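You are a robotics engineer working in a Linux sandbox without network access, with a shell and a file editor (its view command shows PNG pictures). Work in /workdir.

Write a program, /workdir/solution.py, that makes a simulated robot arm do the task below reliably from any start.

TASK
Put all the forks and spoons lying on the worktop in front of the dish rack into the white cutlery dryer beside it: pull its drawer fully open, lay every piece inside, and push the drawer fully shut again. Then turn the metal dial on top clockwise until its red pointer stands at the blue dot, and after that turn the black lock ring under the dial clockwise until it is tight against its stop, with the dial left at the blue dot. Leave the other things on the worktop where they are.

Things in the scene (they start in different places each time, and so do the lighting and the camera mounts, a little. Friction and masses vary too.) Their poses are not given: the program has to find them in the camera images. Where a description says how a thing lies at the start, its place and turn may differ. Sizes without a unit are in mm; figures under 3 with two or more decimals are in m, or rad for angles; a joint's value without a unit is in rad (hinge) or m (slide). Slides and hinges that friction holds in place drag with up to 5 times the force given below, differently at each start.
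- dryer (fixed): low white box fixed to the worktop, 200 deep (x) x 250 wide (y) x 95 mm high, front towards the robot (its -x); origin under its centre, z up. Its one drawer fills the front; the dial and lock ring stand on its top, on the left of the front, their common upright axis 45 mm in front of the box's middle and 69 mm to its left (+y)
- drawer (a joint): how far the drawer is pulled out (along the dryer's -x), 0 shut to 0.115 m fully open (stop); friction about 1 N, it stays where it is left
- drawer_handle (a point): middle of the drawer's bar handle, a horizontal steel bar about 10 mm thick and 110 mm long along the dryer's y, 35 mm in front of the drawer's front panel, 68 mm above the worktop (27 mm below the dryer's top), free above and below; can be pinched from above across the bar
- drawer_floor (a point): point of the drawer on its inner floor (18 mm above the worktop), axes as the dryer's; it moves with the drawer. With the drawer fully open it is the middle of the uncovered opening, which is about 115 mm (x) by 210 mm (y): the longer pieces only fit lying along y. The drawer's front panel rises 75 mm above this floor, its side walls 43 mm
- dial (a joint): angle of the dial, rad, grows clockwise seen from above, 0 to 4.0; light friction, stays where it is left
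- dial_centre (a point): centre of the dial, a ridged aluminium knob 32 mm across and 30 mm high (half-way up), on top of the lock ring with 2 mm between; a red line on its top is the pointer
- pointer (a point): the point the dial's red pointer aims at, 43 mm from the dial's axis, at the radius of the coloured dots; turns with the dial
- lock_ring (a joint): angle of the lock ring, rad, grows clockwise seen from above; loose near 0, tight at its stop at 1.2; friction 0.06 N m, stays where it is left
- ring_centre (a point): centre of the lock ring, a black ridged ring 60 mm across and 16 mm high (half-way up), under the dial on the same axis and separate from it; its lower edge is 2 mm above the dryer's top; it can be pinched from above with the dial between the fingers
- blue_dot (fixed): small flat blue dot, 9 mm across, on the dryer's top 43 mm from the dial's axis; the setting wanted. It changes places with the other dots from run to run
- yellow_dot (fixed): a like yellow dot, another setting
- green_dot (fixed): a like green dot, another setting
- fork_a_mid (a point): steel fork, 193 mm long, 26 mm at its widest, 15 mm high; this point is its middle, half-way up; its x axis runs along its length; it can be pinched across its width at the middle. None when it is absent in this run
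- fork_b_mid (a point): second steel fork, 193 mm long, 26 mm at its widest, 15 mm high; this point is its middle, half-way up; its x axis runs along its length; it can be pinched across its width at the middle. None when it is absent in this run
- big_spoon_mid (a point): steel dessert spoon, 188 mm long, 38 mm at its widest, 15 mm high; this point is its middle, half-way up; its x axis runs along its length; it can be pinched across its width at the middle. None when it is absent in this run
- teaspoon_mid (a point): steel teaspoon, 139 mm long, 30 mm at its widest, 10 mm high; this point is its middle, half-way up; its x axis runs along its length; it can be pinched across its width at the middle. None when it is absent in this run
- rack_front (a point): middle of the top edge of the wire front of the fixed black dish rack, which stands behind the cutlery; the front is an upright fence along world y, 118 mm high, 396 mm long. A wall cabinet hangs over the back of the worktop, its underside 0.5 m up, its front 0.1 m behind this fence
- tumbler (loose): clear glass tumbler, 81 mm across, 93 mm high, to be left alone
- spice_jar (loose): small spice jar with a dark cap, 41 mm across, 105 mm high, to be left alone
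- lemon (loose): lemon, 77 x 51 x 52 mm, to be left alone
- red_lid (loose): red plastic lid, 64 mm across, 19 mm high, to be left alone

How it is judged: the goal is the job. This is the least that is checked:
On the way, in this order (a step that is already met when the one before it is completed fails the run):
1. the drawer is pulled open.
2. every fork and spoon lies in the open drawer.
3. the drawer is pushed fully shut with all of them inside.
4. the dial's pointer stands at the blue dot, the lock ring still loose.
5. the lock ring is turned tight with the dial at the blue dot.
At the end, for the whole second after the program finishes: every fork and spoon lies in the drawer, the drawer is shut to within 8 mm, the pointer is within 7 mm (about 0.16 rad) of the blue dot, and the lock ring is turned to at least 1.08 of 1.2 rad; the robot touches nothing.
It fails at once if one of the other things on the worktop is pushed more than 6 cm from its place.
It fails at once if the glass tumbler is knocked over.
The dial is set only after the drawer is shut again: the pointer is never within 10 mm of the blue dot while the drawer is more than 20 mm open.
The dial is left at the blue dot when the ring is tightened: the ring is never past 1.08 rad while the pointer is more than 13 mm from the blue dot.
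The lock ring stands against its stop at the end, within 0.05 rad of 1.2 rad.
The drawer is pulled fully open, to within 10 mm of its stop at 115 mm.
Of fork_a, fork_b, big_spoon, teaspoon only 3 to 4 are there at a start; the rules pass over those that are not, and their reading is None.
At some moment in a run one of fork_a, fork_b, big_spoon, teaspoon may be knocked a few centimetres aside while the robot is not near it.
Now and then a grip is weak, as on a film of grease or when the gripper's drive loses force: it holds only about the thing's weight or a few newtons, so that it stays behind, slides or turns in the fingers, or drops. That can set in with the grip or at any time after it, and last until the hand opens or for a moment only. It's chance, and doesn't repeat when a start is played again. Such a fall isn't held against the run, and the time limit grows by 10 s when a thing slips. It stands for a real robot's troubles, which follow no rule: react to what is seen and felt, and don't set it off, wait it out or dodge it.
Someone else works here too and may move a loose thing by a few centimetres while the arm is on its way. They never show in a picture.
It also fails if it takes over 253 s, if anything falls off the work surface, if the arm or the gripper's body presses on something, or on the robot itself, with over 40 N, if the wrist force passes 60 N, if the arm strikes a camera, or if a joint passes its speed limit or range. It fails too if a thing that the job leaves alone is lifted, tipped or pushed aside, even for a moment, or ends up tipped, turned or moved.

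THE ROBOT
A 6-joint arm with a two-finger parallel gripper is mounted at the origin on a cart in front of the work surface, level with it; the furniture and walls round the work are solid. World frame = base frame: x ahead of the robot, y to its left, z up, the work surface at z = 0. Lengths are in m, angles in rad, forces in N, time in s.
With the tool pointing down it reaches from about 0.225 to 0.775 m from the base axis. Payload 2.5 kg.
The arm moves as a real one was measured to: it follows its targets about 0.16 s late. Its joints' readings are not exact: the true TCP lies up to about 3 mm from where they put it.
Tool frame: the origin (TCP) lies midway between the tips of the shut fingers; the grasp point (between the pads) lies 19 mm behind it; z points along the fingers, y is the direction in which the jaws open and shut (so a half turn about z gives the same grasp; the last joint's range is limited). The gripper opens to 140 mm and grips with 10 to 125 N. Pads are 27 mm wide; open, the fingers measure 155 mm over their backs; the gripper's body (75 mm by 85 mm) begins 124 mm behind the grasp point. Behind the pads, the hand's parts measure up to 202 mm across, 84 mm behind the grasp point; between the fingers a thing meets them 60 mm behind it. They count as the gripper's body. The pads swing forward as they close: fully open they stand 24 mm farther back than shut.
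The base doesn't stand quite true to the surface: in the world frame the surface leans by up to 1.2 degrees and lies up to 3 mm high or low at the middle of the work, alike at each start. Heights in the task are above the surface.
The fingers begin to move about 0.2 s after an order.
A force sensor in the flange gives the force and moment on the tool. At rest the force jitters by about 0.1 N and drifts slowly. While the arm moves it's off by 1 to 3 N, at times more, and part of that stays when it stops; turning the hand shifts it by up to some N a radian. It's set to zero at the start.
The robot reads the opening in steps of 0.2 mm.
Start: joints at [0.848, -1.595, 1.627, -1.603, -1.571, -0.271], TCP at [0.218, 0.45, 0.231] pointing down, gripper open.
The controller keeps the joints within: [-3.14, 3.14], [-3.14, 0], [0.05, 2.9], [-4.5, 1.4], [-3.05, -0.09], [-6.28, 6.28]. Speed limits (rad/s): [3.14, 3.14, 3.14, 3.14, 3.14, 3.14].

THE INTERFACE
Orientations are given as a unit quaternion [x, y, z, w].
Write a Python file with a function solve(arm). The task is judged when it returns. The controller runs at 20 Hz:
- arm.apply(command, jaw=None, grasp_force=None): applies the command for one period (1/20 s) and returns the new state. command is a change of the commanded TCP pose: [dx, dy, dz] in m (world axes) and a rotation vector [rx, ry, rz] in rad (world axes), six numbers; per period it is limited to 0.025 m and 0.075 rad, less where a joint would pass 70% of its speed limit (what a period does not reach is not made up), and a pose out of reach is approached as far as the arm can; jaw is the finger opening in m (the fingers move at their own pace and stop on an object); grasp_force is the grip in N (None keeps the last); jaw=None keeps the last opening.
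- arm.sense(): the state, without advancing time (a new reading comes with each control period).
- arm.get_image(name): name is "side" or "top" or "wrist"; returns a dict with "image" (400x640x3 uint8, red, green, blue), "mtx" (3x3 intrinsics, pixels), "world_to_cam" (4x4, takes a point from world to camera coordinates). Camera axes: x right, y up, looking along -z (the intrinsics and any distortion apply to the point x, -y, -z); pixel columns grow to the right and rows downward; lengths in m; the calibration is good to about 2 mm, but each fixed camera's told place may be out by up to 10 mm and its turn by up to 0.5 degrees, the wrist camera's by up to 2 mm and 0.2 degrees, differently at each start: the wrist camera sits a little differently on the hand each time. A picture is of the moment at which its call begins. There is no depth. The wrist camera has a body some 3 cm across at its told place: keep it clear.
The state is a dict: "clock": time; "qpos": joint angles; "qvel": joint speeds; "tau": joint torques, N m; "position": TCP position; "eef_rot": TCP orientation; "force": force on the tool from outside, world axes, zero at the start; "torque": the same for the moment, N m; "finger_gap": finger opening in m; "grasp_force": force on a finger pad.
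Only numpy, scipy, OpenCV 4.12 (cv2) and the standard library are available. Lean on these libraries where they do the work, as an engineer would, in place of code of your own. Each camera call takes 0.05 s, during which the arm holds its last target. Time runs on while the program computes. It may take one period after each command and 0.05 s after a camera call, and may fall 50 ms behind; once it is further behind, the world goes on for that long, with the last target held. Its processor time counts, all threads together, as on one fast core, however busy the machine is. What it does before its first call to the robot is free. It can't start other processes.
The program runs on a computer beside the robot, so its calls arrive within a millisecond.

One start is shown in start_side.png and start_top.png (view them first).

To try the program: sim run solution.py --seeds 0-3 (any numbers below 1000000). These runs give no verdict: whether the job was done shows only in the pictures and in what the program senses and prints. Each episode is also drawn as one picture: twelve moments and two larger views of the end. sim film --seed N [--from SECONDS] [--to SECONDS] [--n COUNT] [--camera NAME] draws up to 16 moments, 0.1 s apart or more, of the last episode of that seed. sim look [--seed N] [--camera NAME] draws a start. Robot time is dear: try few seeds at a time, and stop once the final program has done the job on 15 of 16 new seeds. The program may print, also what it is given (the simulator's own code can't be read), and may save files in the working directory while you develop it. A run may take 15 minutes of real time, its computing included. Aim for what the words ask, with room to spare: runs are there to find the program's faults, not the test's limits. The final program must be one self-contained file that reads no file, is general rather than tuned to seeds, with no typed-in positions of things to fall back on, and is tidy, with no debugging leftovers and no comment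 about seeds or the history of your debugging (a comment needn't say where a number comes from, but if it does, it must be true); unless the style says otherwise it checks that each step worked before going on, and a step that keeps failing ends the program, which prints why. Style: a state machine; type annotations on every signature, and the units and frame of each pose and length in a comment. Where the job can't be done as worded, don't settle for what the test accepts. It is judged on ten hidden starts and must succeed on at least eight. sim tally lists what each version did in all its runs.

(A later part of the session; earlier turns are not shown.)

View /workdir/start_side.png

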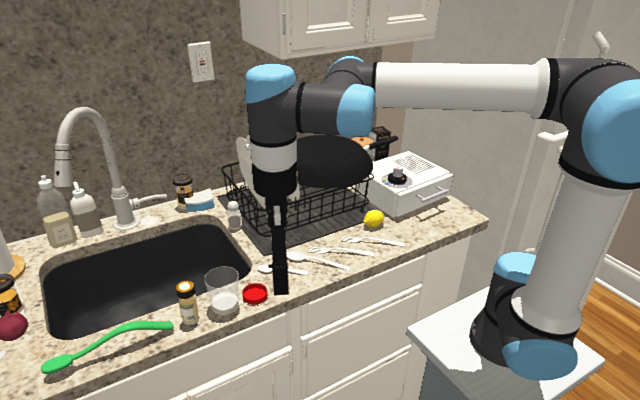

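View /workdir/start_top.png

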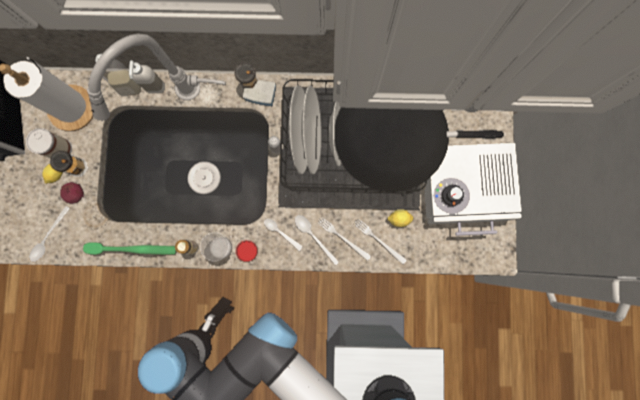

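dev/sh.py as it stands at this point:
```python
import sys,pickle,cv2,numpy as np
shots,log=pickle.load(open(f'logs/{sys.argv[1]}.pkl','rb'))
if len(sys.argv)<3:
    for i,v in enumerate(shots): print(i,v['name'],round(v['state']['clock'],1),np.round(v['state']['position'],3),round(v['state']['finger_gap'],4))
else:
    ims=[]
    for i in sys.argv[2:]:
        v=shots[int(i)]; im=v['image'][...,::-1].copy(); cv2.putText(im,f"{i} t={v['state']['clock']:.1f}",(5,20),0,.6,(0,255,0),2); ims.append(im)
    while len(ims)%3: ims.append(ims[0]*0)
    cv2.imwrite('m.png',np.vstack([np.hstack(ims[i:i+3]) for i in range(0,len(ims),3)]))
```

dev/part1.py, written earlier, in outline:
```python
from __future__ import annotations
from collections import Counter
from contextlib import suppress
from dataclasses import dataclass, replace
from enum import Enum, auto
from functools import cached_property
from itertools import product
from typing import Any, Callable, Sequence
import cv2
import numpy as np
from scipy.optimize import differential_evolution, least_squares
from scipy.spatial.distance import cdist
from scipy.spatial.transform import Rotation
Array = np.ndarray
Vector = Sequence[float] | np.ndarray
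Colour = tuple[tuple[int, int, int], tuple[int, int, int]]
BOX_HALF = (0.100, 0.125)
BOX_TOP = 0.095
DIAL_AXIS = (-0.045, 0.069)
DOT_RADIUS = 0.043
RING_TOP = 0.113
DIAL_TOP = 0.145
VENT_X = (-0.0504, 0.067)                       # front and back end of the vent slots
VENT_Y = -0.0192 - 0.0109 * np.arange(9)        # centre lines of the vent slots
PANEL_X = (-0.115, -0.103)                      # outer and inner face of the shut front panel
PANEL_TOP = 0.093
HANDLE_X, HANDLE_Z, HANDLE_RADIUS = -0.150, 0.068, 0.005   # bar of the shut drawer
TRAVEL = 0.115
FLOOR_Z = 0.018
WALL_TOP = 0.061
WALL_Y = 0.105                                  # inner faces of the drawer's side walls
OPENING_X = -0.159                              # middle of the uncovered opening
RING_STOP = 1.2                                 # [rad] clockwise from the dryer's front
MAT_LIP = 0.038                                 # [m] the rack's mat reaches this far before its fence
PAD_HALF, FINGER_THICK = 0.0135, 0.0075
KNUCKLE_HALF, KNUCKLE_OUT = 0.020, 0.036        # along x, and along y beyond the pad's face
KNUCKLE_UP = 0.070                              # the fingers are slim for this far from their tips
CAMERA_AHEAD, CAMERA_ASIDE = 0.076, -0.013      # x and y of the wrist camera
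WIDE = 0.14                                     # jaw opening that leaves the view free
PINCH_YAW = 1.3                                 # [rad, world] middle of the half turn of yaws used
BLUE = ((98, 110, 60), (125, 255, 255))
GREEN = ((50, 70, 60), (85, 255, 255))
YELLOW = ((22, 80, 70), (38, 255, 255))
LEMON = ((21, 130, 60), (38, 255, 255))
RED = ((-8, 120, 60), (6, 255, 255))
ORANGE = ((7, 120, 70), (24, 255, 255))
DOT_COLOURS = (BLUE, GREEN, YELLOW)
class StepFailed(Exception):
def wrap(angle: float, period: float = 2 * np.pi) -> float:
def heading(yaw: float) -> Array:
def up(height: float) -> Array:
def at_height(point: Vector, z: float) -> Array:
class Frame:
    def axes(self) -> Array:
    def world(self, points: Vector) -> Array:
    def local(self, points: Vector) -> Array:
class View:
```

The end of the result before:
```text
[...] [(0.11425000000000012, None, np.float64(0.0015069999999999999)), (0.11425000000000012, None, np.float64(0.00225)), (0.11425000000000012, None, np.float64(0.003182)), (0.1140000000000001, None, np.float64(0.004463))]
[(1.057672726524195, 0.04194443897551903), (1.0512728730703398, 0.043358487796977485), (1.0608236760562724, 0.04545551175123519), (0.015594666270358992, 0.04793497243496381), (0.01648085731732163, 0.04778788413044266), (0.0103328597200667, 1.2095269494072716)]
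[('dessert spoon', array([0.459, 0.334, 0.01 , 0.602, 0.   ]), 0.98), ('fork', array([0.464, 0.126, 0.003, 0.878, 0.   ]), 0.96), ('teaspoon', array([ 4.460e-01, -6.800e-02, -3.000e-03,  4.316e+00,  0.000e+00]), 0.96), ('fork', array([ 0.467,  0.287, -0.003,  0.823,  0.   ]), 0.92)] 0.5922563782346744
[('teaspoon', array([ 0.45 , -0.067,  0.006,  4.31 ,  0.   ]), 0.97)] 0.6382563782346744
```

```bash
cd /workdir; cat dev/part1.py dev/part2.py dev/wrap.py > dev/run.py; sim run dev/run.py --seeds 10,11,20,23
```

```text
seed 10: ran (32.84 s, 1.19 s of it while the program computed)
  peaks (forces smoothed over 0.04 s; joint_speed as a share of its limit): {'wrist_N': 20.56, 'joint_speed': 0.5}; upsets: ['big_spoon knocked at 15.1 s']
  printed:
       9.1 s  dryer at [ 0.658 -0.25  -0.007], yaw -0.080
      17.7 s  drawer 114 mm out
      20.1 s  on the worktop: fork, teaspoon, dessert spoon
    Traceback (most recent call last):
      File "/workdir/dev/run.py", line 185, in <lambda>
        lambda unit: -score(unit.T * reach), [(-1.0, 1.0)] * len(reach), x0=np.zeros(len(reach)),
                      ~~~~~^^^^^^^^^^^^^^^^
      File "/workdir/dev/run.py", line 1003, in fit
        poses = expected + np.hstack([changes[:, :2] @ tool.axes[:, :2].T, 0 * changes[:, :1],
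                ~~~~~~~~~^~~~~~~~~~~~~~~~~~~~~~~~~~~~~~~~~~~~~~~~~~~~~~~~~~~~~~~~~~~~~~~~~~~~~
    ValueError: operands could not be broadcast together with shapes (5,) (48,6) 
    
    The above exception was the direct cause of the following exception:
    
    Traceback (most recent call last):
      File "/workdir/dev/run.py", line 1126, in solve
        try: _solve(A())
             ~~~~~~^^^^^
      File "/workdir/dev/run.py", line 1112, in solve
        Job(arm).run()
        ~~~~~~~~~~~~^^
      File "/workdir/dev/run.py", line 777, in run
        step = getattr(self, step.name.lower())()
      File "/workdir/dev/run.py", line 1007, in carry
        (slid, aside, skew), score = maximise(fit, (0.02, 0.005, 0.1), 30)
                                     ~~~~~~~~^^^^^^^^^^^^^^^^^^^^^^^^^^^^^
      File "/workdir/dev/run.py", line 184, in maximise
        best = differential_evolution(
    RuntimeError: The map-like callable must be of the form f(func, iterable), returning a sequence of numbers the same length as 'iterable'
    
    LOG 9052dde7 end 31.5417
seed 11: ran (54.81 s, 3.51 s of it while the program computed)
  peaks (forces smoothed over 0.04 s; joint_speed as a share of its limit): {'wrist_N': 45.17, 'joint_speed': 0.51}; upsets: ['teaspoon knocked at 21.6 s']
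  printed:
       9.1 s  dryer at [ 0.627 -0.243 -0.007], yaw -0.106
      18.1 s  drawer 114 mm out
      20.5 s  on the worktop: teaspoon, dessert spoon, fork
      24.2 s  PICK failed: the teaspoon is no longer where it was
      27.6 s  on the worktop: teaspoon, dessert spoon, fork
      36.3 s  PICK failed: closing on the teaspoon left a gap of 0 mm
      41.5 s  on the worktop: teaspoon, dessert spoon, fork
    Traceback (most recent call last):
      File "/workdir/dev/run.py", line 185, in <lambda>
        lambda unit: -score(unit.T * reach), [(-1.0, 1.0)] * len(reach), x0=np.zeros(len(reach)),
                      ~~~~~^^^^^^^^^^^^^^^^
      File "/workdir/dev/run.py", line 1003, in fit
        poses = expected + np.hstack([changes[:, :2] @ tool.axes[:, :2].T, 0 * changes[:, :1],
                ~~~~~~~~~^~~~~~~~~~~~~~~~~~~~~~~~~~~~~~~~~~~~~~~~~~~~~~~~~~~~~~~~~~~~~~~~~~~~~
    ValueError: operands could not be broadcast together with shapes (5,) (48,6) 
    
    The above exception was the direct cause of the following exception:
    
    Traceback (most recent call last):
      File "/workdir/dev/run.py", line 1126, in solve
        try: _solve(A())
             ~~~~~~^^^^^
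      File "/workdir/dev/run.py", line 1112, in solve
        Job(arm).run()
        ~~~~~~~~~~~~^^
      File "/workdir/dev/run.py", line 777, in run
        step = getattr(self, step.name.lower())()
      File "/workdir/dev/run.py", line 1007, in carry
        (slid, aside, skew), score = maximise(fit, (0.02, 0.005, 0.1), 30)
                                     ~~~~~~~~^^^^^^^^^^^^^^^^^^^^^^^^^^^^^
      File "/workdir/dev/run.py", line 184, in maximise
        best = differential_evolution(
    RuntimeError: The map-like callable must be of the form f(func, iterable), returning a sequence of numbers the same length as 'iterable'
    
    LOG f447620b end 53.5083
seed 20: ran (31.72 s, 1.18 s of it while the program computed)
  peaks (forces smoothed over 0.04 s; joint_speed as a share of its limit): {'wrist_N': 20.71, 'joint_speed': 0.51}; upsets: ['fork_a was moved 26 mm at 2.0 s']
  printed:
       9.2 s  dryer at [ 0.664 -0.241 -0.007], yaw -0.012
      18.3 s  drawer 115 mm out
      20.7 s  on the worktop: fork, teaspoon, fork, dessert spoon
    Traceback (most recent call last):
      File "/workdir/dev/run.py", line 185, in <lambda>
        lambda unit: -score(unit.T * reach), [(-1.0, 1.0)] * len(reach), x0=np.zeros(len(reach)),
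                      ~~~~~^^^^^^^^^^^^^^^^
      File "/workdir/dev/run.py", line 1003, in fit
        poses = expected + np.hstack([changes[:, :2] @ tool.axes[:, :2].T, 0 * changes[:, :1],
                ~~~~~~~~~^~~~~~~~~~~~~~~~~~~~~~~~~~~~~~~~~~~~~~~~~~~~~~~~~~~~~~~~~~~~~~~~~~~~~
    ValueError: operands could not be broadcast together with shapes (5,) (48,6) 
    
    The above exception was the direct cause of the following exception:
    
    Traceback (most recent call last):
      File "/workdir/dev/run.py", line 1126, in solve
        try: _solve(A())
             ~~~~~~^^^^^
      File "/workdir/dev/run.py", line 1112, in solve
        Job(arm).run()
        ~~~~~~~~~~~~^^
      File "/workdir/dev/run.py", line 777, in run
        step = getattr(self, step.name.lower())()
      File "/workdir/dev/run.py", line 1007, in carry
        (slid, aside, skew), score = maximise(fit, (0.02, 0.005, 0.1), 30)
                                     ~~~~~~~~^^^^^^^^^^^^^^^^^^^^^^^^^^^^^
      File "/workdir/dev/run.py", line 184, in maximise
        best = differential_evolution(
    RuntimeError: The map-like callable must be of the form f(func, iterable), returning a sequence of numbers the same length as 'iterable'
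    
    LOG 84eccd5c end 30.425
seed 23: ran (31.92 s, 1.12 s of it while the program computed)
  peaks (forces smoothed over 0.04 s; joint_speed as a share of its limit): {'wrist_N': 20.9, 'joint_speed': 0.51}; upsets: ['fork_a was moved 27 mm at 1.9 s', 'teaspoon knocked at 30.6 s']
  printed:
       9.4 s  dryer at [ 0.65  -0.239 -0.007], yaw -0.091
      18.6 s  drawer 114 mm out
      20.9 s  on the worktop: fork, fork, teaspoon
    Traceback (most recent call last):
      File "/workdir/dev/run.py", line 185, in <lambda>
        lambda unit: -score(unit.T * reach), [(-1.0, 1.0)] * len(reach), x0=np.zeros(len(reach)),
                      ~~~~~^^^^^^^^^^^^^^^^
      File "/workdir/dev/run.py", line 1003, in fit
        poses = expected + np.hstack([changes[:, :2] @ tool.axes[:, :2].T, 0 * changes[:, :1],
                ~~~~~~~~~^~~~~~~~~~~~~~~~~~~~~~~~~~~~~~~~~~~~~~~~~~~~~~~~~~~~~~~~~~~~~~~~~~~~~
    ValueError: operands could not be broadcast together with shapes (5,) (48,6) 
    
    The above exception was the direct cause of the following exception:
    
    Traceback (most recent call last):
      File "/workdir/dev/run.py", line 1126, in solve
        try: _solve(A())
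             ~~~~~~^^^^^
      File "/workdir/dev/run.py", line 1112, in solve
        Job(arm).run()
        ~~~~~~~~~~~~^^
      File "/workdir/dev/run.py", line 777, in run
        step = getattr(self, step.name.lower())()
      File "/workdir/dev/run.py", line 1007, in carry
        (slid, aside, skew), score = maximise(fit, (0.02, 0.005, 0.1), 30)
                                     ~~~~~~~~^^^^^^^^^^^^^^^^^^^^^^^^^^^^^
      File "/workdir/dev/run.py", line 184, in maximise
        best = differential_evolution(
    RuntimeError: The map-like callable must be of the form f(func, iterable), returning a sequence of numbers the same length as 'iterable'
    
    LOG 725fb431 end 30.625
seed 10 drawn, picture: /workdir/pics/film_9_10.png
seed 11 drawn, picture: /workdir/pics/film_9_11.png
seed 20 drawn, picture: /workdir/pics/film_9_20.png
seed 23 drawn, picture: /workdir/pics/film_9_23.png
4 run
```

```bash
cd /workdir/dev; wc -l part1.py part2.py; grep -c "^def \|^class " part1.py; grep "^def \|^class " part1.py | sort | uniq -d; python3 sh.py f447620b; python3 sh.py f447620b 1 4 5 6 7 8 9 10; cp m.png m2.png;  python3 sh.py 9052dde7 1 4 5 6; cp m.png m0.png; python3 sh.py 725fb431 1 3 4 5 6 2; cp m.png m1.png; python3 -c "
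import cv2,numpy as np
cv2.imwrite('m.png',np.vstack([cv2.imread('m0.png'),cv2.imread('m1.png')]))"
cat > fl.py <<'E'
import sys,pickle,numpy as np
np.set_printoptions(precision=1,suppress=True,linewidth=200)
shots,log=pickle.load(open(f'logs/{sys.argv[1]}.pkl','rb')); a,b=map(float,sys.argv[2:4]); k=int(sys.argv[4]) if len(sys.argv)>4 else 1
for c,j,s in log[::k]:
    if a<=s['clock']<=b: print(round(s['clock'],2),c[:3]*1000,s['position']*1000,s['force'],round(s['torque'][2],2),round(s['finger_gap']*1000,1))
E
python3 fl.py f447620b 32 36.5 2
```

View /workdir/dev/m2.png

View /workdir/dev/m.png

```text
  569 part1.py
  543 part2.py
 1112 total
33
0 top 0.1 [0.218 0.45  0.231] 0.1399
1 wrist 4.1 [ 0.466 -0.239  0.19 ] 0.1399
2 wrist 5.1 [ 0.555 -0.249  0.19 ] 0.1399
3 wrist 18.1 [ 0.476 -0.284  0.18 ] 0.1399
4 wrist 20.6 [0.393 0.11  0.25 ] 0.1399
5 wrist 24.3 [ 0.468 -0.118  0.19 ] 0.1399
6 wrist 27.7 [0.393 0.14  0.25 ] 0.1399
7 wrist 31.6 [ 0.525 -0.1    0.19 ] 0.1399
8 wrist 41.5 [0.393 0.17  0.25 ] 0.1399
9 wrist 45.3 [ 0.527 -0.098  0.19 ] 0.1399
10 wrist 53.5 [0.475 0.019 0.101] 0.0176
32.02 [-0.6  0.6 -1.5] [ 524.8 -100.   190. ] [1.4 0.9 0.4] -0.01 139.9
32.12 [-2.4  2.5 -6.3] [524.4 -99.4 188.6] [1.8 0.3 1.6] -0.02 139.9
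32.22 [-3.6  3.6 -9.3] [521.9 -96.8 181.8] [ 1.7 -0.1  1.4] -0.01 130.2
32.32 [ -3.9   4.  -10.2] [516.8 -91.6 168.4] [ 2.  -0.5  0.4] -0.01 105.1
32.42 [-3.6  3.6 -9.3] [510.1 -84.7 150.6] [ 0.8 -0.1  0.6] -0.02 80.2
32.52 [-2.4  2.5 -6.3] [502.8 -77.3 131.9] [ 0.9  0.8 -1. ] -0.02 55.1
32.62 [-0.6  0.6 -1.5] [496.5 -71.  115.9] [ 1.5  0.5 -1.2] -0.02 34.8
32.72 [-0.   0.  -1.5] [492.5 -67.1 106.3] [ 0.9  1.1 -0.9] -0.01 34.4
32.82 [-0.   0.  -6.2] [491.3 -65.8 101.5] [1.5 0.5 0.6] -0.01 34.4
32.92 [-0.  0. -9.] [491.1 -65.4  93.7] [1.8 1.  0.9] -0.02 34.4
33.02 [ -0.   0. -10.] [491.1 -65.4  80.3] [1.3 0.9 1.1] -0.01 34.4
33.12 [-0.  0. -9.] [491.  -65.3  62.8] [ 0.7 -0.   0.8] -0.02 34.4
33.22 [-0.   0.  -6.2] [490.9 -65.3  44.5] [1.4 0.8 0.4] -0.01 34.4
33.32 [-0.   0.  -1.5] [490.7 -65.2  28.9] [ 1.9  0.7 -0.2] -0.01 34.4
33.42 [0. 0. 0.] [490.4 -65.1  19.5] [ 1.8  0.9 -0.5] -0.03 34.4
33.52 [0. 0. 0.] [490.5 -65.1  16.1] [1.9 0.7 0.1] -0.01 34.4
33.62 [0. 0. 0.] [490.5 -65.1  15. ] [1.7 0.5 0.5] -0.01 34.4
33.72 [ 0.   0.  -0.6] [490.6 -65.1  14.7] [1.6 0.4 0.7] -0.02 34.4
33.82 [ 0.   0.  -0.6] [490.6 -65.1  14.2] [1.5 0.5 0.5] -0.01 34.4
33.92 [ 0.   0.  -0.6] [490.6 -65.1  13.3] [1.7 0.3 0.8] -0.01 34.4
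34.02 [ 0.   0.  -0.6] [490.6 -65.1  12.2] [1.5 0.2 0.9] -0.02 34.4
34.12 [ 0.   0.  -0.6] [490.6 -65.1  11. ] [ 1.3 -0.   0.8] -0.01 34.4
34.22 [ 0.   0.  -0.6] [490.6 -65.1   9.8] [1.5 0.6 0.6] -0.01 34.4
34.32 [ 0.   0.  -0.6] [490.6 -65.1   8.6] [1.2 0.8 0.6] -0.01 34.4
34.42 [ 0.   0.  -0.6] [490.6 -65.2   7.4] [1.  0.7 0.5] -0.02 34.4
34.52 [ 0.   0.  -0.6] [490.6 -65.1   6.2] [1.3 0.5 0.7] -0.01 34.4
34.62 [ 0.   0.  -0.6] [490.6 -65.1   5. ] [1.3 0.5 0.2] -0.01 34.4
34.72 [ 0.   0.  -0.6] [490.6 -65.1   3.8] [1.3 0.8 0.4] -0.01 34.4
34.82 [ 0.   0.  -0.6] [490.6 -65.1   2.6] [1.7 0.9 0.5] -0.02 34.4
34.92 [ 0.   0.  -0.6] [490.6 -65.1   1.4] [1.7 0.5 0.6] -0.01 34.4
35.02 [0. 0. 0.] [490.6 -65.1   0.3] [1.6 0.8 0.6] -0.01 34.4
35.12 [ 0.   0.  -0.4] [490.6 -65.1  -0.3] [1.7 0.8 0.8] -0.02 34.4
35.22 [ 0.   0.  -0.4] [490.6 -65.2  -0.8] [1.5 1.1 0.7] -0.01 34.4
35.32 [ 0.   0.  -0.4] [490.6 -65.2  -1.5] [1.5 0.6 1.3] -0.02 34.4
35.42 [ 0.1 -0.1  1.2] [490.8 -65.3  -1.9] [-1.   0.4  7.2] 0.0 34.4
35.52 [0.  0.  1.4] [490.7 -65.3  -1.7] [0.2 0.9 3.6] 0.01 34.4
35.62 [0. 0. 0.] [490.6 -65.2  -0.5] [1.3 0.9 0.1] -0.02 34.4
35.72 [0. 0. 0.] [490.7 -65.2   0.6] [1.4 1.  0.4] -0.01 34.4
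35.82 [0. 0. 0.] [490.7 -65.2   1.1] [1.5 0.5 0.3] -0.01 34.4
35.92 [0. 0. 0.] [490.7 -65.2   1.2] [1.5 0.6 0.2] -0.01 34.4
36.02 [0. 0. 0.] [490.7 -65.2   1.2] [1.7 0.6 0.1] -0.01 24.4
36.12 [-0.1  0.   0.3] [492.  -65.8   3. ] [-13.9   2.1  52.9] -0.17 7.2
36.22 [-0.1  0.   0.3] [492.2 -66.1   3.8] [-8.2  3.3 42.5] -0.11 3.6
36.32 [0. 0. 0.] [492.  -66.5   4.2] [-5.  -1.5 30.1] -0.08 0.2
36.42 [0. 0. 0.] [491.9 -66.4   4.3] [-1.5 -2.9 23. ] -0.07 0.2
```

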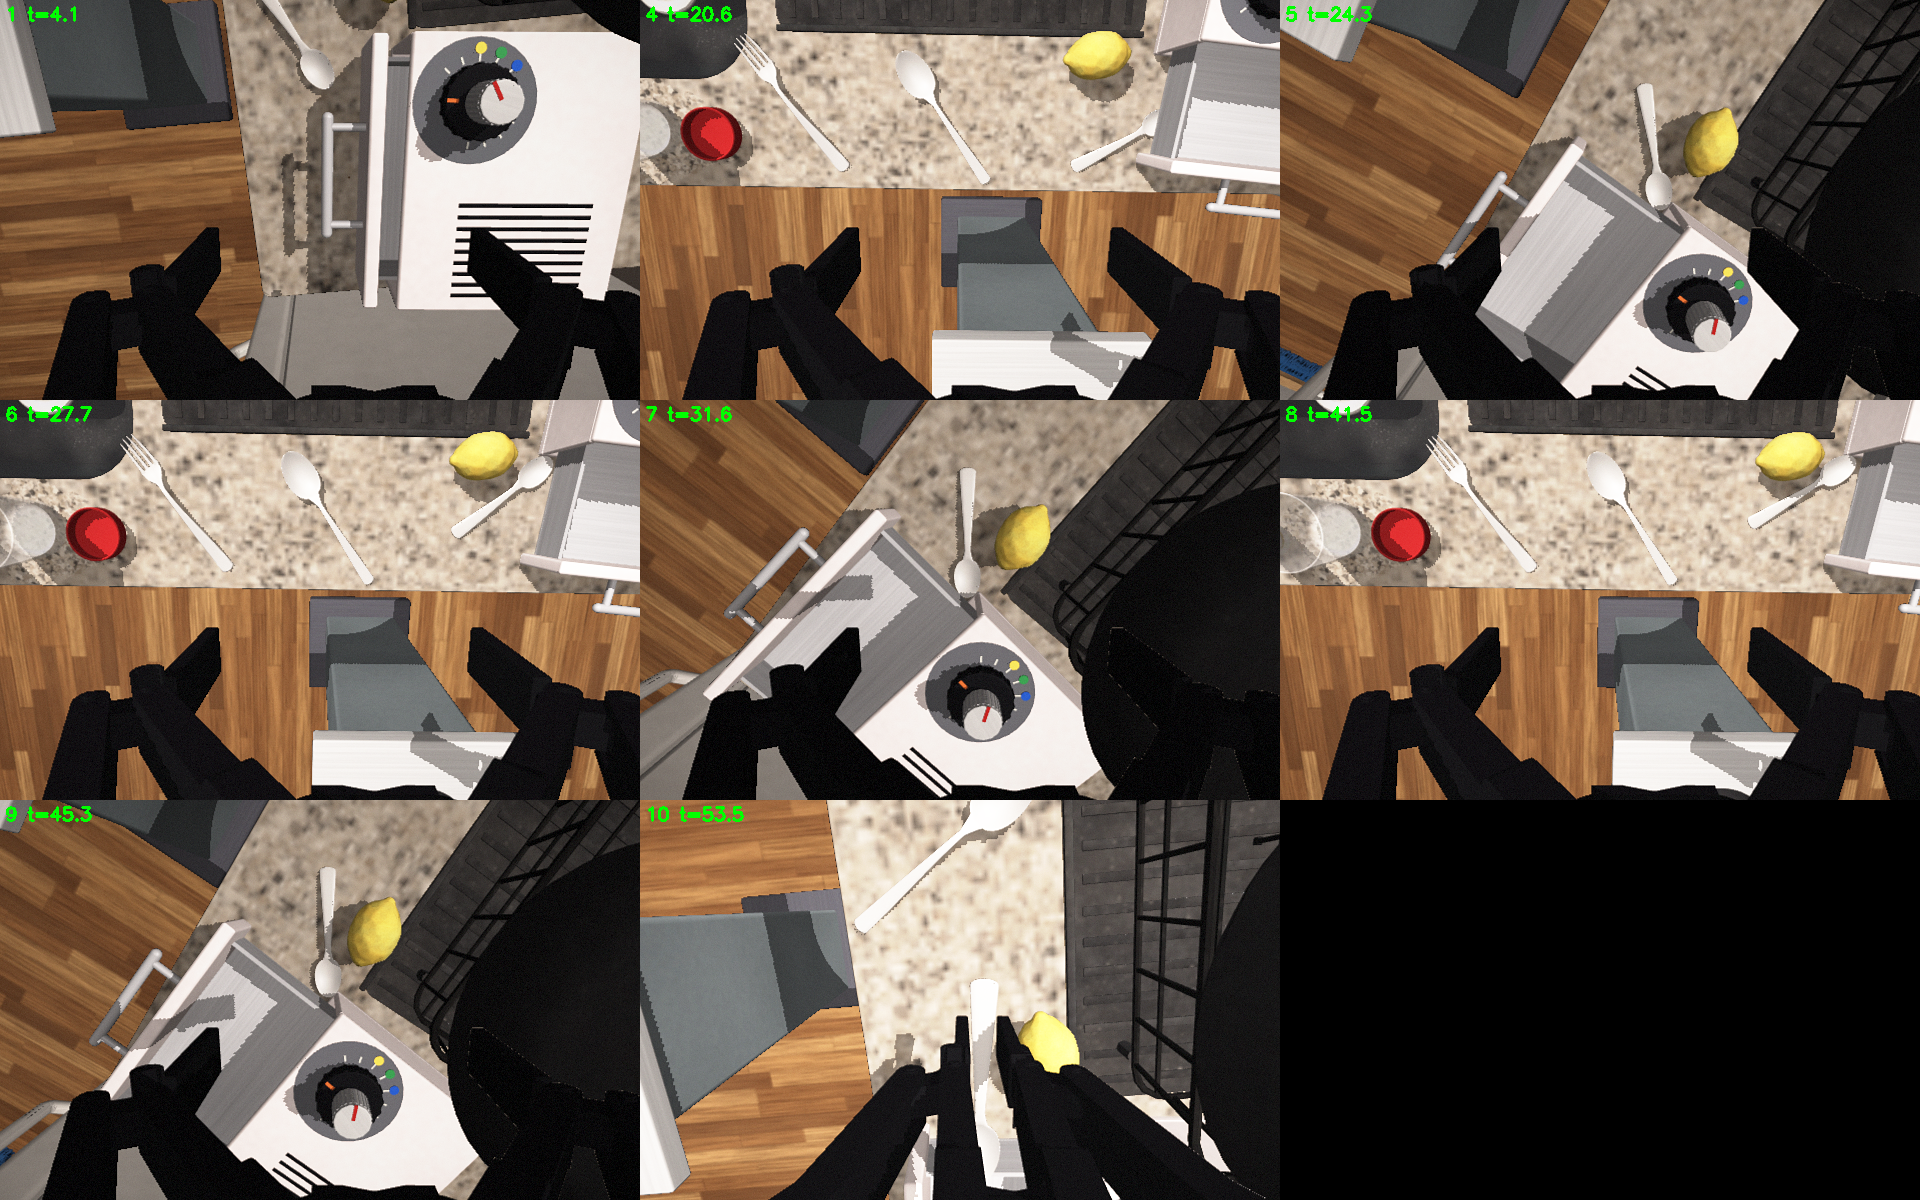

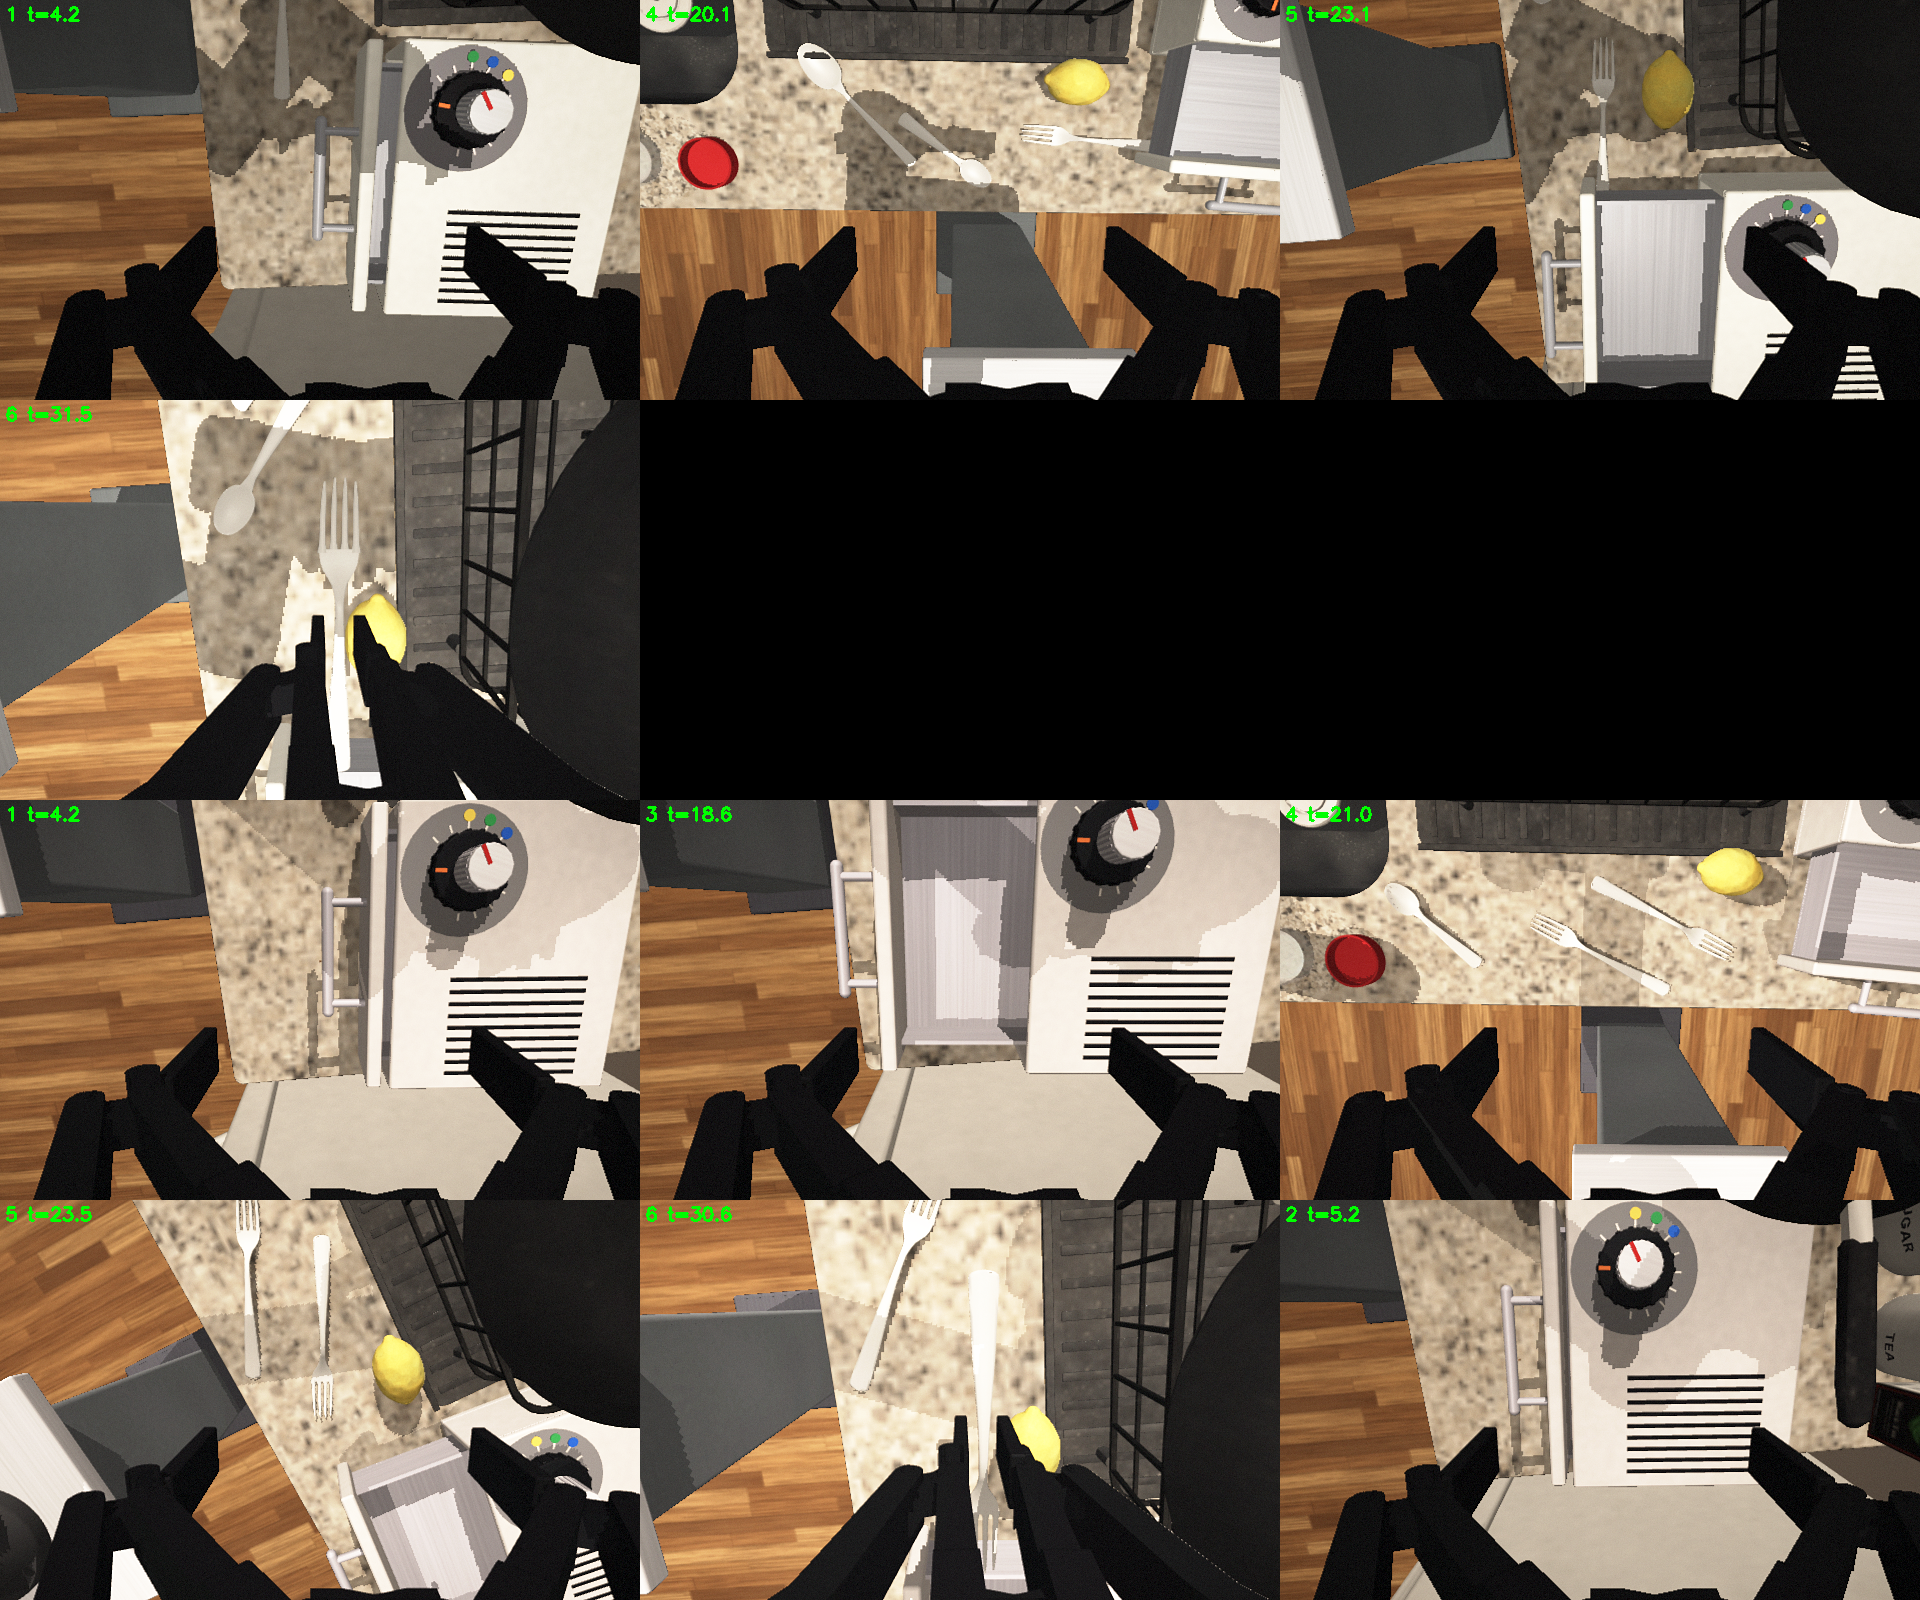

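```bash
cd /workdir; sim film --seed 11 --from 34.4 --to 36.6 --n 12 --camera wrist; cd dev; python3 fl.py f447620b 48.3 50.8 2; python3 fl.py 9052dde7 26 29 2;  python3 fl.py 725fb431 26 28.5 2
```

```text
picture: /workdir/pics/part_0_11.png
48.36 [ 0.   0.  -0.6] [478.  -29.7   5.1] [1.  0.4 1. ] -0.01 29.8
48.46 [ 0.   0.  -0.6] [477.9 -29.7   3.9] [1.1 0.4 0.7] -0.01 29.8
48.56 [ 0.   0.  -0.6] [477.9 -29.7   2.7] [1.2 0.4 0.6] -0.02 29.8
48.66 [ 0.   0.  -0.6] [477.9 -29.7   1.5] [1.4 0.5 0.8] -0.02 29.8
48.76 [0. 0. 0.] [477.9 -29.7   0.4] [ 1.2 -0.   0.5] -0.01 29.8
48.86 [ 0.   0.  -0.4] [477.9 -29.7  -0.2] [0.8 0.5 0.7] -0.01 29.8
48.96 [ 0.   0.  -0.4] [477.9 -29.7  -0.7] [1.2 0.4 0.7] -0.01 29.8
49.06 [ 0.   0.  -0.4] [478.  -29.8  -1.4] [1.3 0.5 0.7] -0.01 29.8
49.16 [ 0.   0.  -0.4] [477.9 -29.7  -2.1] [1.6 0.5 0.7] -0.02 29.8
49.26 [ 0.   0.  -0.4] [477.9 -29.7  -2.8] [1.3 0.5 0.8] -0.01 29.8
49.36 [ 0.   0.  -0.4] [477.9 -29.7  -3.5] [1.2 0.4 0.7] -0.01 29.8
49.46 [ 0.   0.  -0.4] [477.9 -29.7  -4.2] [1.3 0.8 0.6] -0.01 29.8
49.56 [ 0.   0.  -0.4] [478.  -29.8  -4.8] [-1.2  1.5  8.8] -0.0 29.8
49.66 [0.  0.  0.8] [478.1 -29.8  -4.9] [-4.6  2.2 13.6] 0.01 29.8
49.76 [0.  0.  0.8] [477.9 -29.7  -4.4] [1.  0.4 0.4] -0.01 29.8
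49.86 [0. 0. 0.] [478.  -29.8  -2.9] [1.1 0.5 0.3] -0.01 29.8
49.96 [0. 0. 0.] [478.  -29.8  -2.2] [1.2 0.3 0.3] -0.01 29.8
50.06 [0. 0. 0.] [478.  -29.8  -1.9] [ 1.5  0.5 -0.1] -0.01 29.8
50.16 [0. 0. 0.] [478.  -29.8  -1.9] [1.4 0.6 0.2] -0.02 29.8
50.26 [0. 0. 0.] [478.1 -29.8  -1.6] [0.2 0.7 4.8] -0.15 17.6
50.36 [0. 0. 0.] [478.1 -29.8  -1.6] [0.3 0.8 4.1] -0.14 17.6
50.46 [0. 0. 0.] [478.1 -29.9  -1.6] [0.4 0.7 4.3] -0.14 17.6
50.56 [-0.6  1.   0. ] [478.1 -29.8  -1.6] [1.  0.  3.5] -0.13 17.6
50.66 [-1.2  1.9  0.1] [477.6 -29.   -1.6] [ 1.6 -0.7  2.3] -0.03 17.6
50.76 [-1.5  2.4  0.1] [476.  -26.6  -1.5] [ 1.5 -0.8  1.5] -0.0 17.6
26.04 [ 0.   0.  -0.6] [463.7 -59.4   6.7] [-0.3 -0.1  0.6] -0.02 31.9
26.14 [ 0.   0.  -0.6] [463.7 -59.4   5.5] [-0.2 -0.8  0.3] -0.02 31.9
26.24 [ 0.   0.  -0.6] [463.7 -59.4   4.3] [-0.3 -0.5  0. ] -0.02 31.9
26.34 [ 0.   0.  -0.6] [463.7 -59.4   3.1] [-0.1 -1.   0.2] -0.02 31.9
26.44 [ 0.   0.  -0.6] [463.7 -59.4   1.9] [-0.4 -0.7  0.1] -0.03 31.9
26.54 [0. 0. 0.] [463.7 -59.4   0.7] [ 0.4 -0.8  0.3] -0.01 31.9
26.64 [ 0.   0.  -0.4] [463.7 -59.4   0.2] [ 0.1 -0.5  0.3] -0.02 31.9
26.74 [ 0.   0.  -0.4] [463.7 -59.4  -0.4] [-0.1 -0.7  0.2] -0.02 31.9
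26.84 [ 0.   0.  -0.4] [463.7 -59.4  -1. ] [-0.5 -0.5  0.1] -0.02 31.9
26.94 [ 0.   0.  -0.4] [463.7 -59.4  -1.7] [-0.5 -0.9  0.3] -0.02 31.9
27.04 [ 0.   0.  -0.4] [463.7 -59.4  -2.4] [-0.5 -0.8  0.3] -0.03 31.9
27.14 [ 0.   0.  -0.4] [463.7 -59.4  -3.1] [-0.1 -0.8  0.3] -0.03 31.9
27.24 [ 0.   0.  -0.4] [463.7 -59.4  -3.8] [-0.3 -0.7  0.1] -0.03 31.9
27.34 [ 0.   0.  -0.4] [463.7 -59.4  -4.5] [-0.2 -0.6  0.5] -0.02 31.9
27.44 [ 0.  -0.   1.1] [463.8 -59.4  -5. ] [-4.9  1.4 14.8] -0.03 31.9
27.54 [0.  0.  1.4] [463.7 -59.4  -4.8] [-1.2 -0.2  1.8] -0.01 31.9
27.64 [0. 0. 0.] [463.7 -59.4  -3.7] [-0.5 -0.7  0.1] -0.02 31.9
27.74 [0. 0. 0.] [463.8 -59.4  -2.5] [ 0.  -0.7  0.3] -0.02 31.9
27.84 [0. 0. 0.] [463.8 -59.4  -2. ] [ 0.  -0.9  0. ] -0.02 31.9
27.94 [0. 0. 0.] [463.8 -59.4  -1.9] [ 0.  -0.7 -0.1] -0.02 31.9
28.04 [0. 0. 0.] [463.8 -59.4  -1.9] [ 0.7 -0.3  1.4] 0.0 21.9
28.14 [0. 0. 0.] [463.8 -59.4  -1.8] [ 0.1 -0.6  1.5] -0.0 18.1
28.24 [0. 0. 0.] [463.9 -59.4  -1.7] [ 0.1 -0.6  1.7] -0.01 18.1
28.34 [0.  0.2 0. ] [463.8 -59.4  -1.8] [ 0.  -0.7  1.6] -0.01 18.1
28.44 [0.1 0.9 0. ] [463.9 -59.3  -1.7] [ 0.1 -1.2  1.5] -0.01 18.1
28.54 [0.2 1.5 0. ] [464.  -58.3  -1.7] [ 0.3 -0.9  1.4] -0.01 18.1
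28.64 [0.2 2.  0. ] [464.1 -56.1  -1.7] [-0.5 -1.   0.9] -0.03 18.1
28.74 [0.3 2.4 0. ] [464.5 -52.9  -1.7] [-0.3 -1.4  1. ] -0.03 18.1
28.84 [0.3 2.7 0. ] [464.9 -48.7  -1.6] [-0.1 -1.8  0.9] -0.04 18.1
28.94 [0.3 2.9 0.1] [465.4 -43.8  -1.5] [-0.1 -1.1  0.6] -0.03 18.1
26.07 [ 0.   0.  -0.6] [483.   46.7  12.6] [-0.3 -0.2  0.3] 0.01 31.9
26.18 [ 0.   0.  -0.6] [483.   46.7  11.4] [-0.5 -0.2  0.2] 0.01 31.9
26.27 [ 0.   0.  -0.6] [483.   46.7  10.2] [-0.4  0.1  0.2] 0.01 31.9
26.38 [ 0.   0.  -0.6] [483.   46.7   9. ] [0.1 0.  0.2] 0.0 31.9
26.48 [ 0.   0.  -0.6] [483.   46.7   7.8] [-0.5 -0.3  0.7] 0.01 31.9
26.57 [ 0.   0.  -0.6] [483.   46.7   6.6] [-0.2  0.1  0.3] -0.01 31.9
26.68 [ 0.   0.  -0.6] [483.   46.7   5.4] [0.  0.3 0.3] -0.01 31.9
26.77 [ 0.   0.  -0.6] [483.   46.7   4.2] [-0.2  0.1  0.3] 0.01 31.9
26.88 [0. 0. 0.] [483.   46.7   3. ] [-0.1  0.4  0.2] -0.01 31.9
26.98 [ 0.   0.  -0.4] [483.   46.7   2.2] [-0.2  0.9  0.1] -0.02 31.9
27.07 [ 0.   0.  -0.4] [483.   46.7   1.7] [-0.3  0.8  0.4] -0.01 31.9
27.18 [ 0.   0.  -0.4] [483.   46.7   1.1] [-0.3  0.4  0.7] -0.01 31.9
27.27 [ 0.   0.  -0.4] [483.   46.7   0.4] [-0.2  0.5  0.4] -0.01 31.9
27.38 [ 0.   0.  -0.4] [483.   46.7  -0.3] [-0.2  0.1 -0. ] -0.0 31.9
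27.48 [ 0.   0.  -0.4] [483.   46.7  -1. ] [-0.   0.1  0.4] -0.0 31.9
27.57 [ 0.   0.  -0.4] [483.   46.7  -1.7] [-0.5  0.4  0. ] -0.0 31.9
27.68 [ 0.   0.  -0.4] [483.   46.7  -2.4] [-0.2  0.1  0.3] 0.0 31.9
27.77 [ 0.   0.  -0.4] [483.   46.7  -3.1] [-0.2  0.2  0.6] -0.01 31.9
27.88 [ 0.   0.  -0.4] [483.   46.7  -3.8] [ 0.1 -0.   0.2] -0.01 31.9
27.98 [ 0.   0.  -0.4] [483.1  46.6  -4.3] [-4.6  0.  13.3] 0.05 31.9
28.07 [0.  0.  0.8] [483.2  46.6  -4.3] [-6.7  0.1 15.4] 0.07 31.9
28.18 [0.  0.  0.8] [483.1  46.7  -3.9] [-0.2  0.2 -0.4] 0.0 31.9
28.27 [0. 0. 0.] [483.1  46.6  -2.4] [0.3 0.3 0.2] -0.01 31.9
28.38 [0. 0. 0.] [483.2  46.6  -1.7] [ 0.2  0.1 -0.1] -0.01 31.9
28.48 [0. 0. 0.] [483.2  46.6  -1.4] [ 0.1 -0.3 -0.3] 0.0 31.9
```

View /workdir/pics/part_0_11.png

```bash
cd /workdir/dev; cat > t3.py <<'E'
from part1 import *
import pickle
np.set_printoptions(precision=4,suppress=True,linewidth=160)
shots,log=pickle.load(open('logs/f447620b.pkl','rb'))
d,dots=measure_dryer([View(shots[1]),View(shots[2])],spot_dryer(View(shots[0]))); print(d)
for i in (5,6,7,8,9):
  v=hide_dryer(View(shots[i]),d); g=plane_grid(Frame(np.array([.49,-.06,0]),0), (-0.15, 0.13), (-0.12, 0.12), 0.00, 0.002)
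  print(i,[(p.shape.name,p.pose,round(p.score,2)) for p in find_pieces(v,g,4)])
E
python3 t3.py
```

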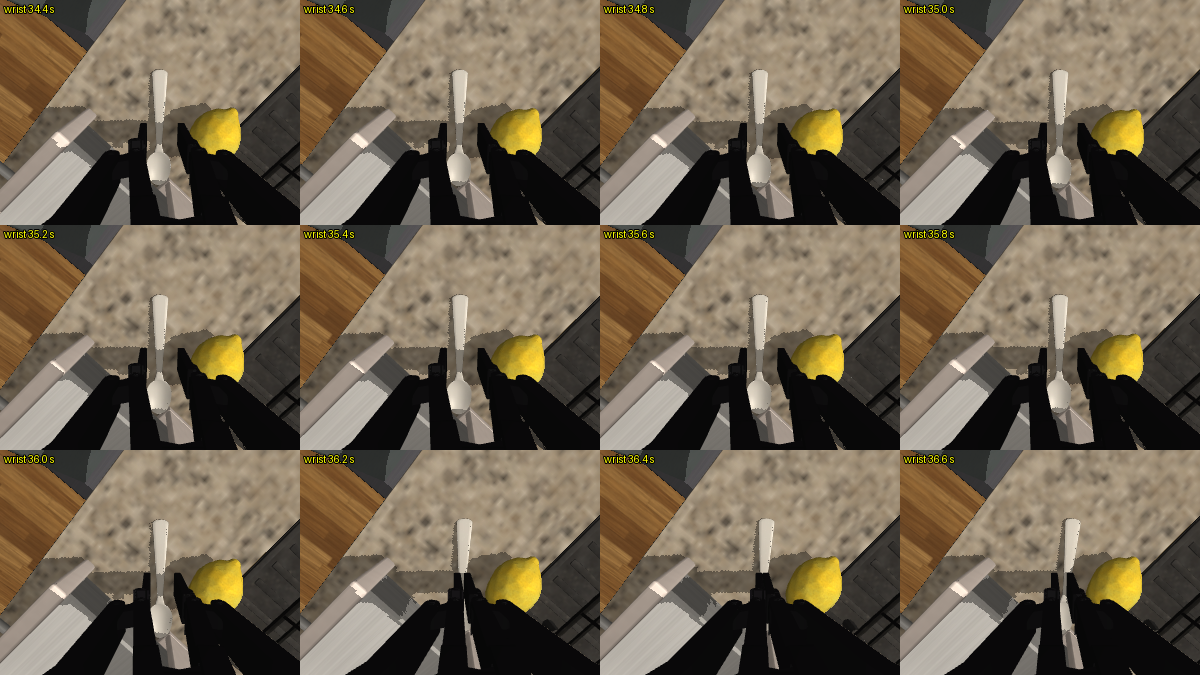

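```text
Frame(origin=array([ 0.6272, -0.2434, -0.0036]), yaw=-0.10571975511965963)
5 [('teaspoon', array([ 0.4914, -0.0659, -0.0059,  5.3995,  0.    ]), 0.98)]
6 [('teaspoon', array([ 0.4824, -0.0694, -0.0054,  5.4013,  0.    ]), 0.98)]
7 [('teaspoon', array([ 0.4904, -0.065 , -0.0039,  5.4068,  0.    ]), 0.98)]
8 [('teaspoon', array([ 0.4887, -0.063 , -0.005 ,  5.2875,  0.    ]), 0.98)]
9 [('teaspoon', array([ 0.4969, -0.059 , -0.0013,  5.2904,  0.    ]), 0.99)]
```

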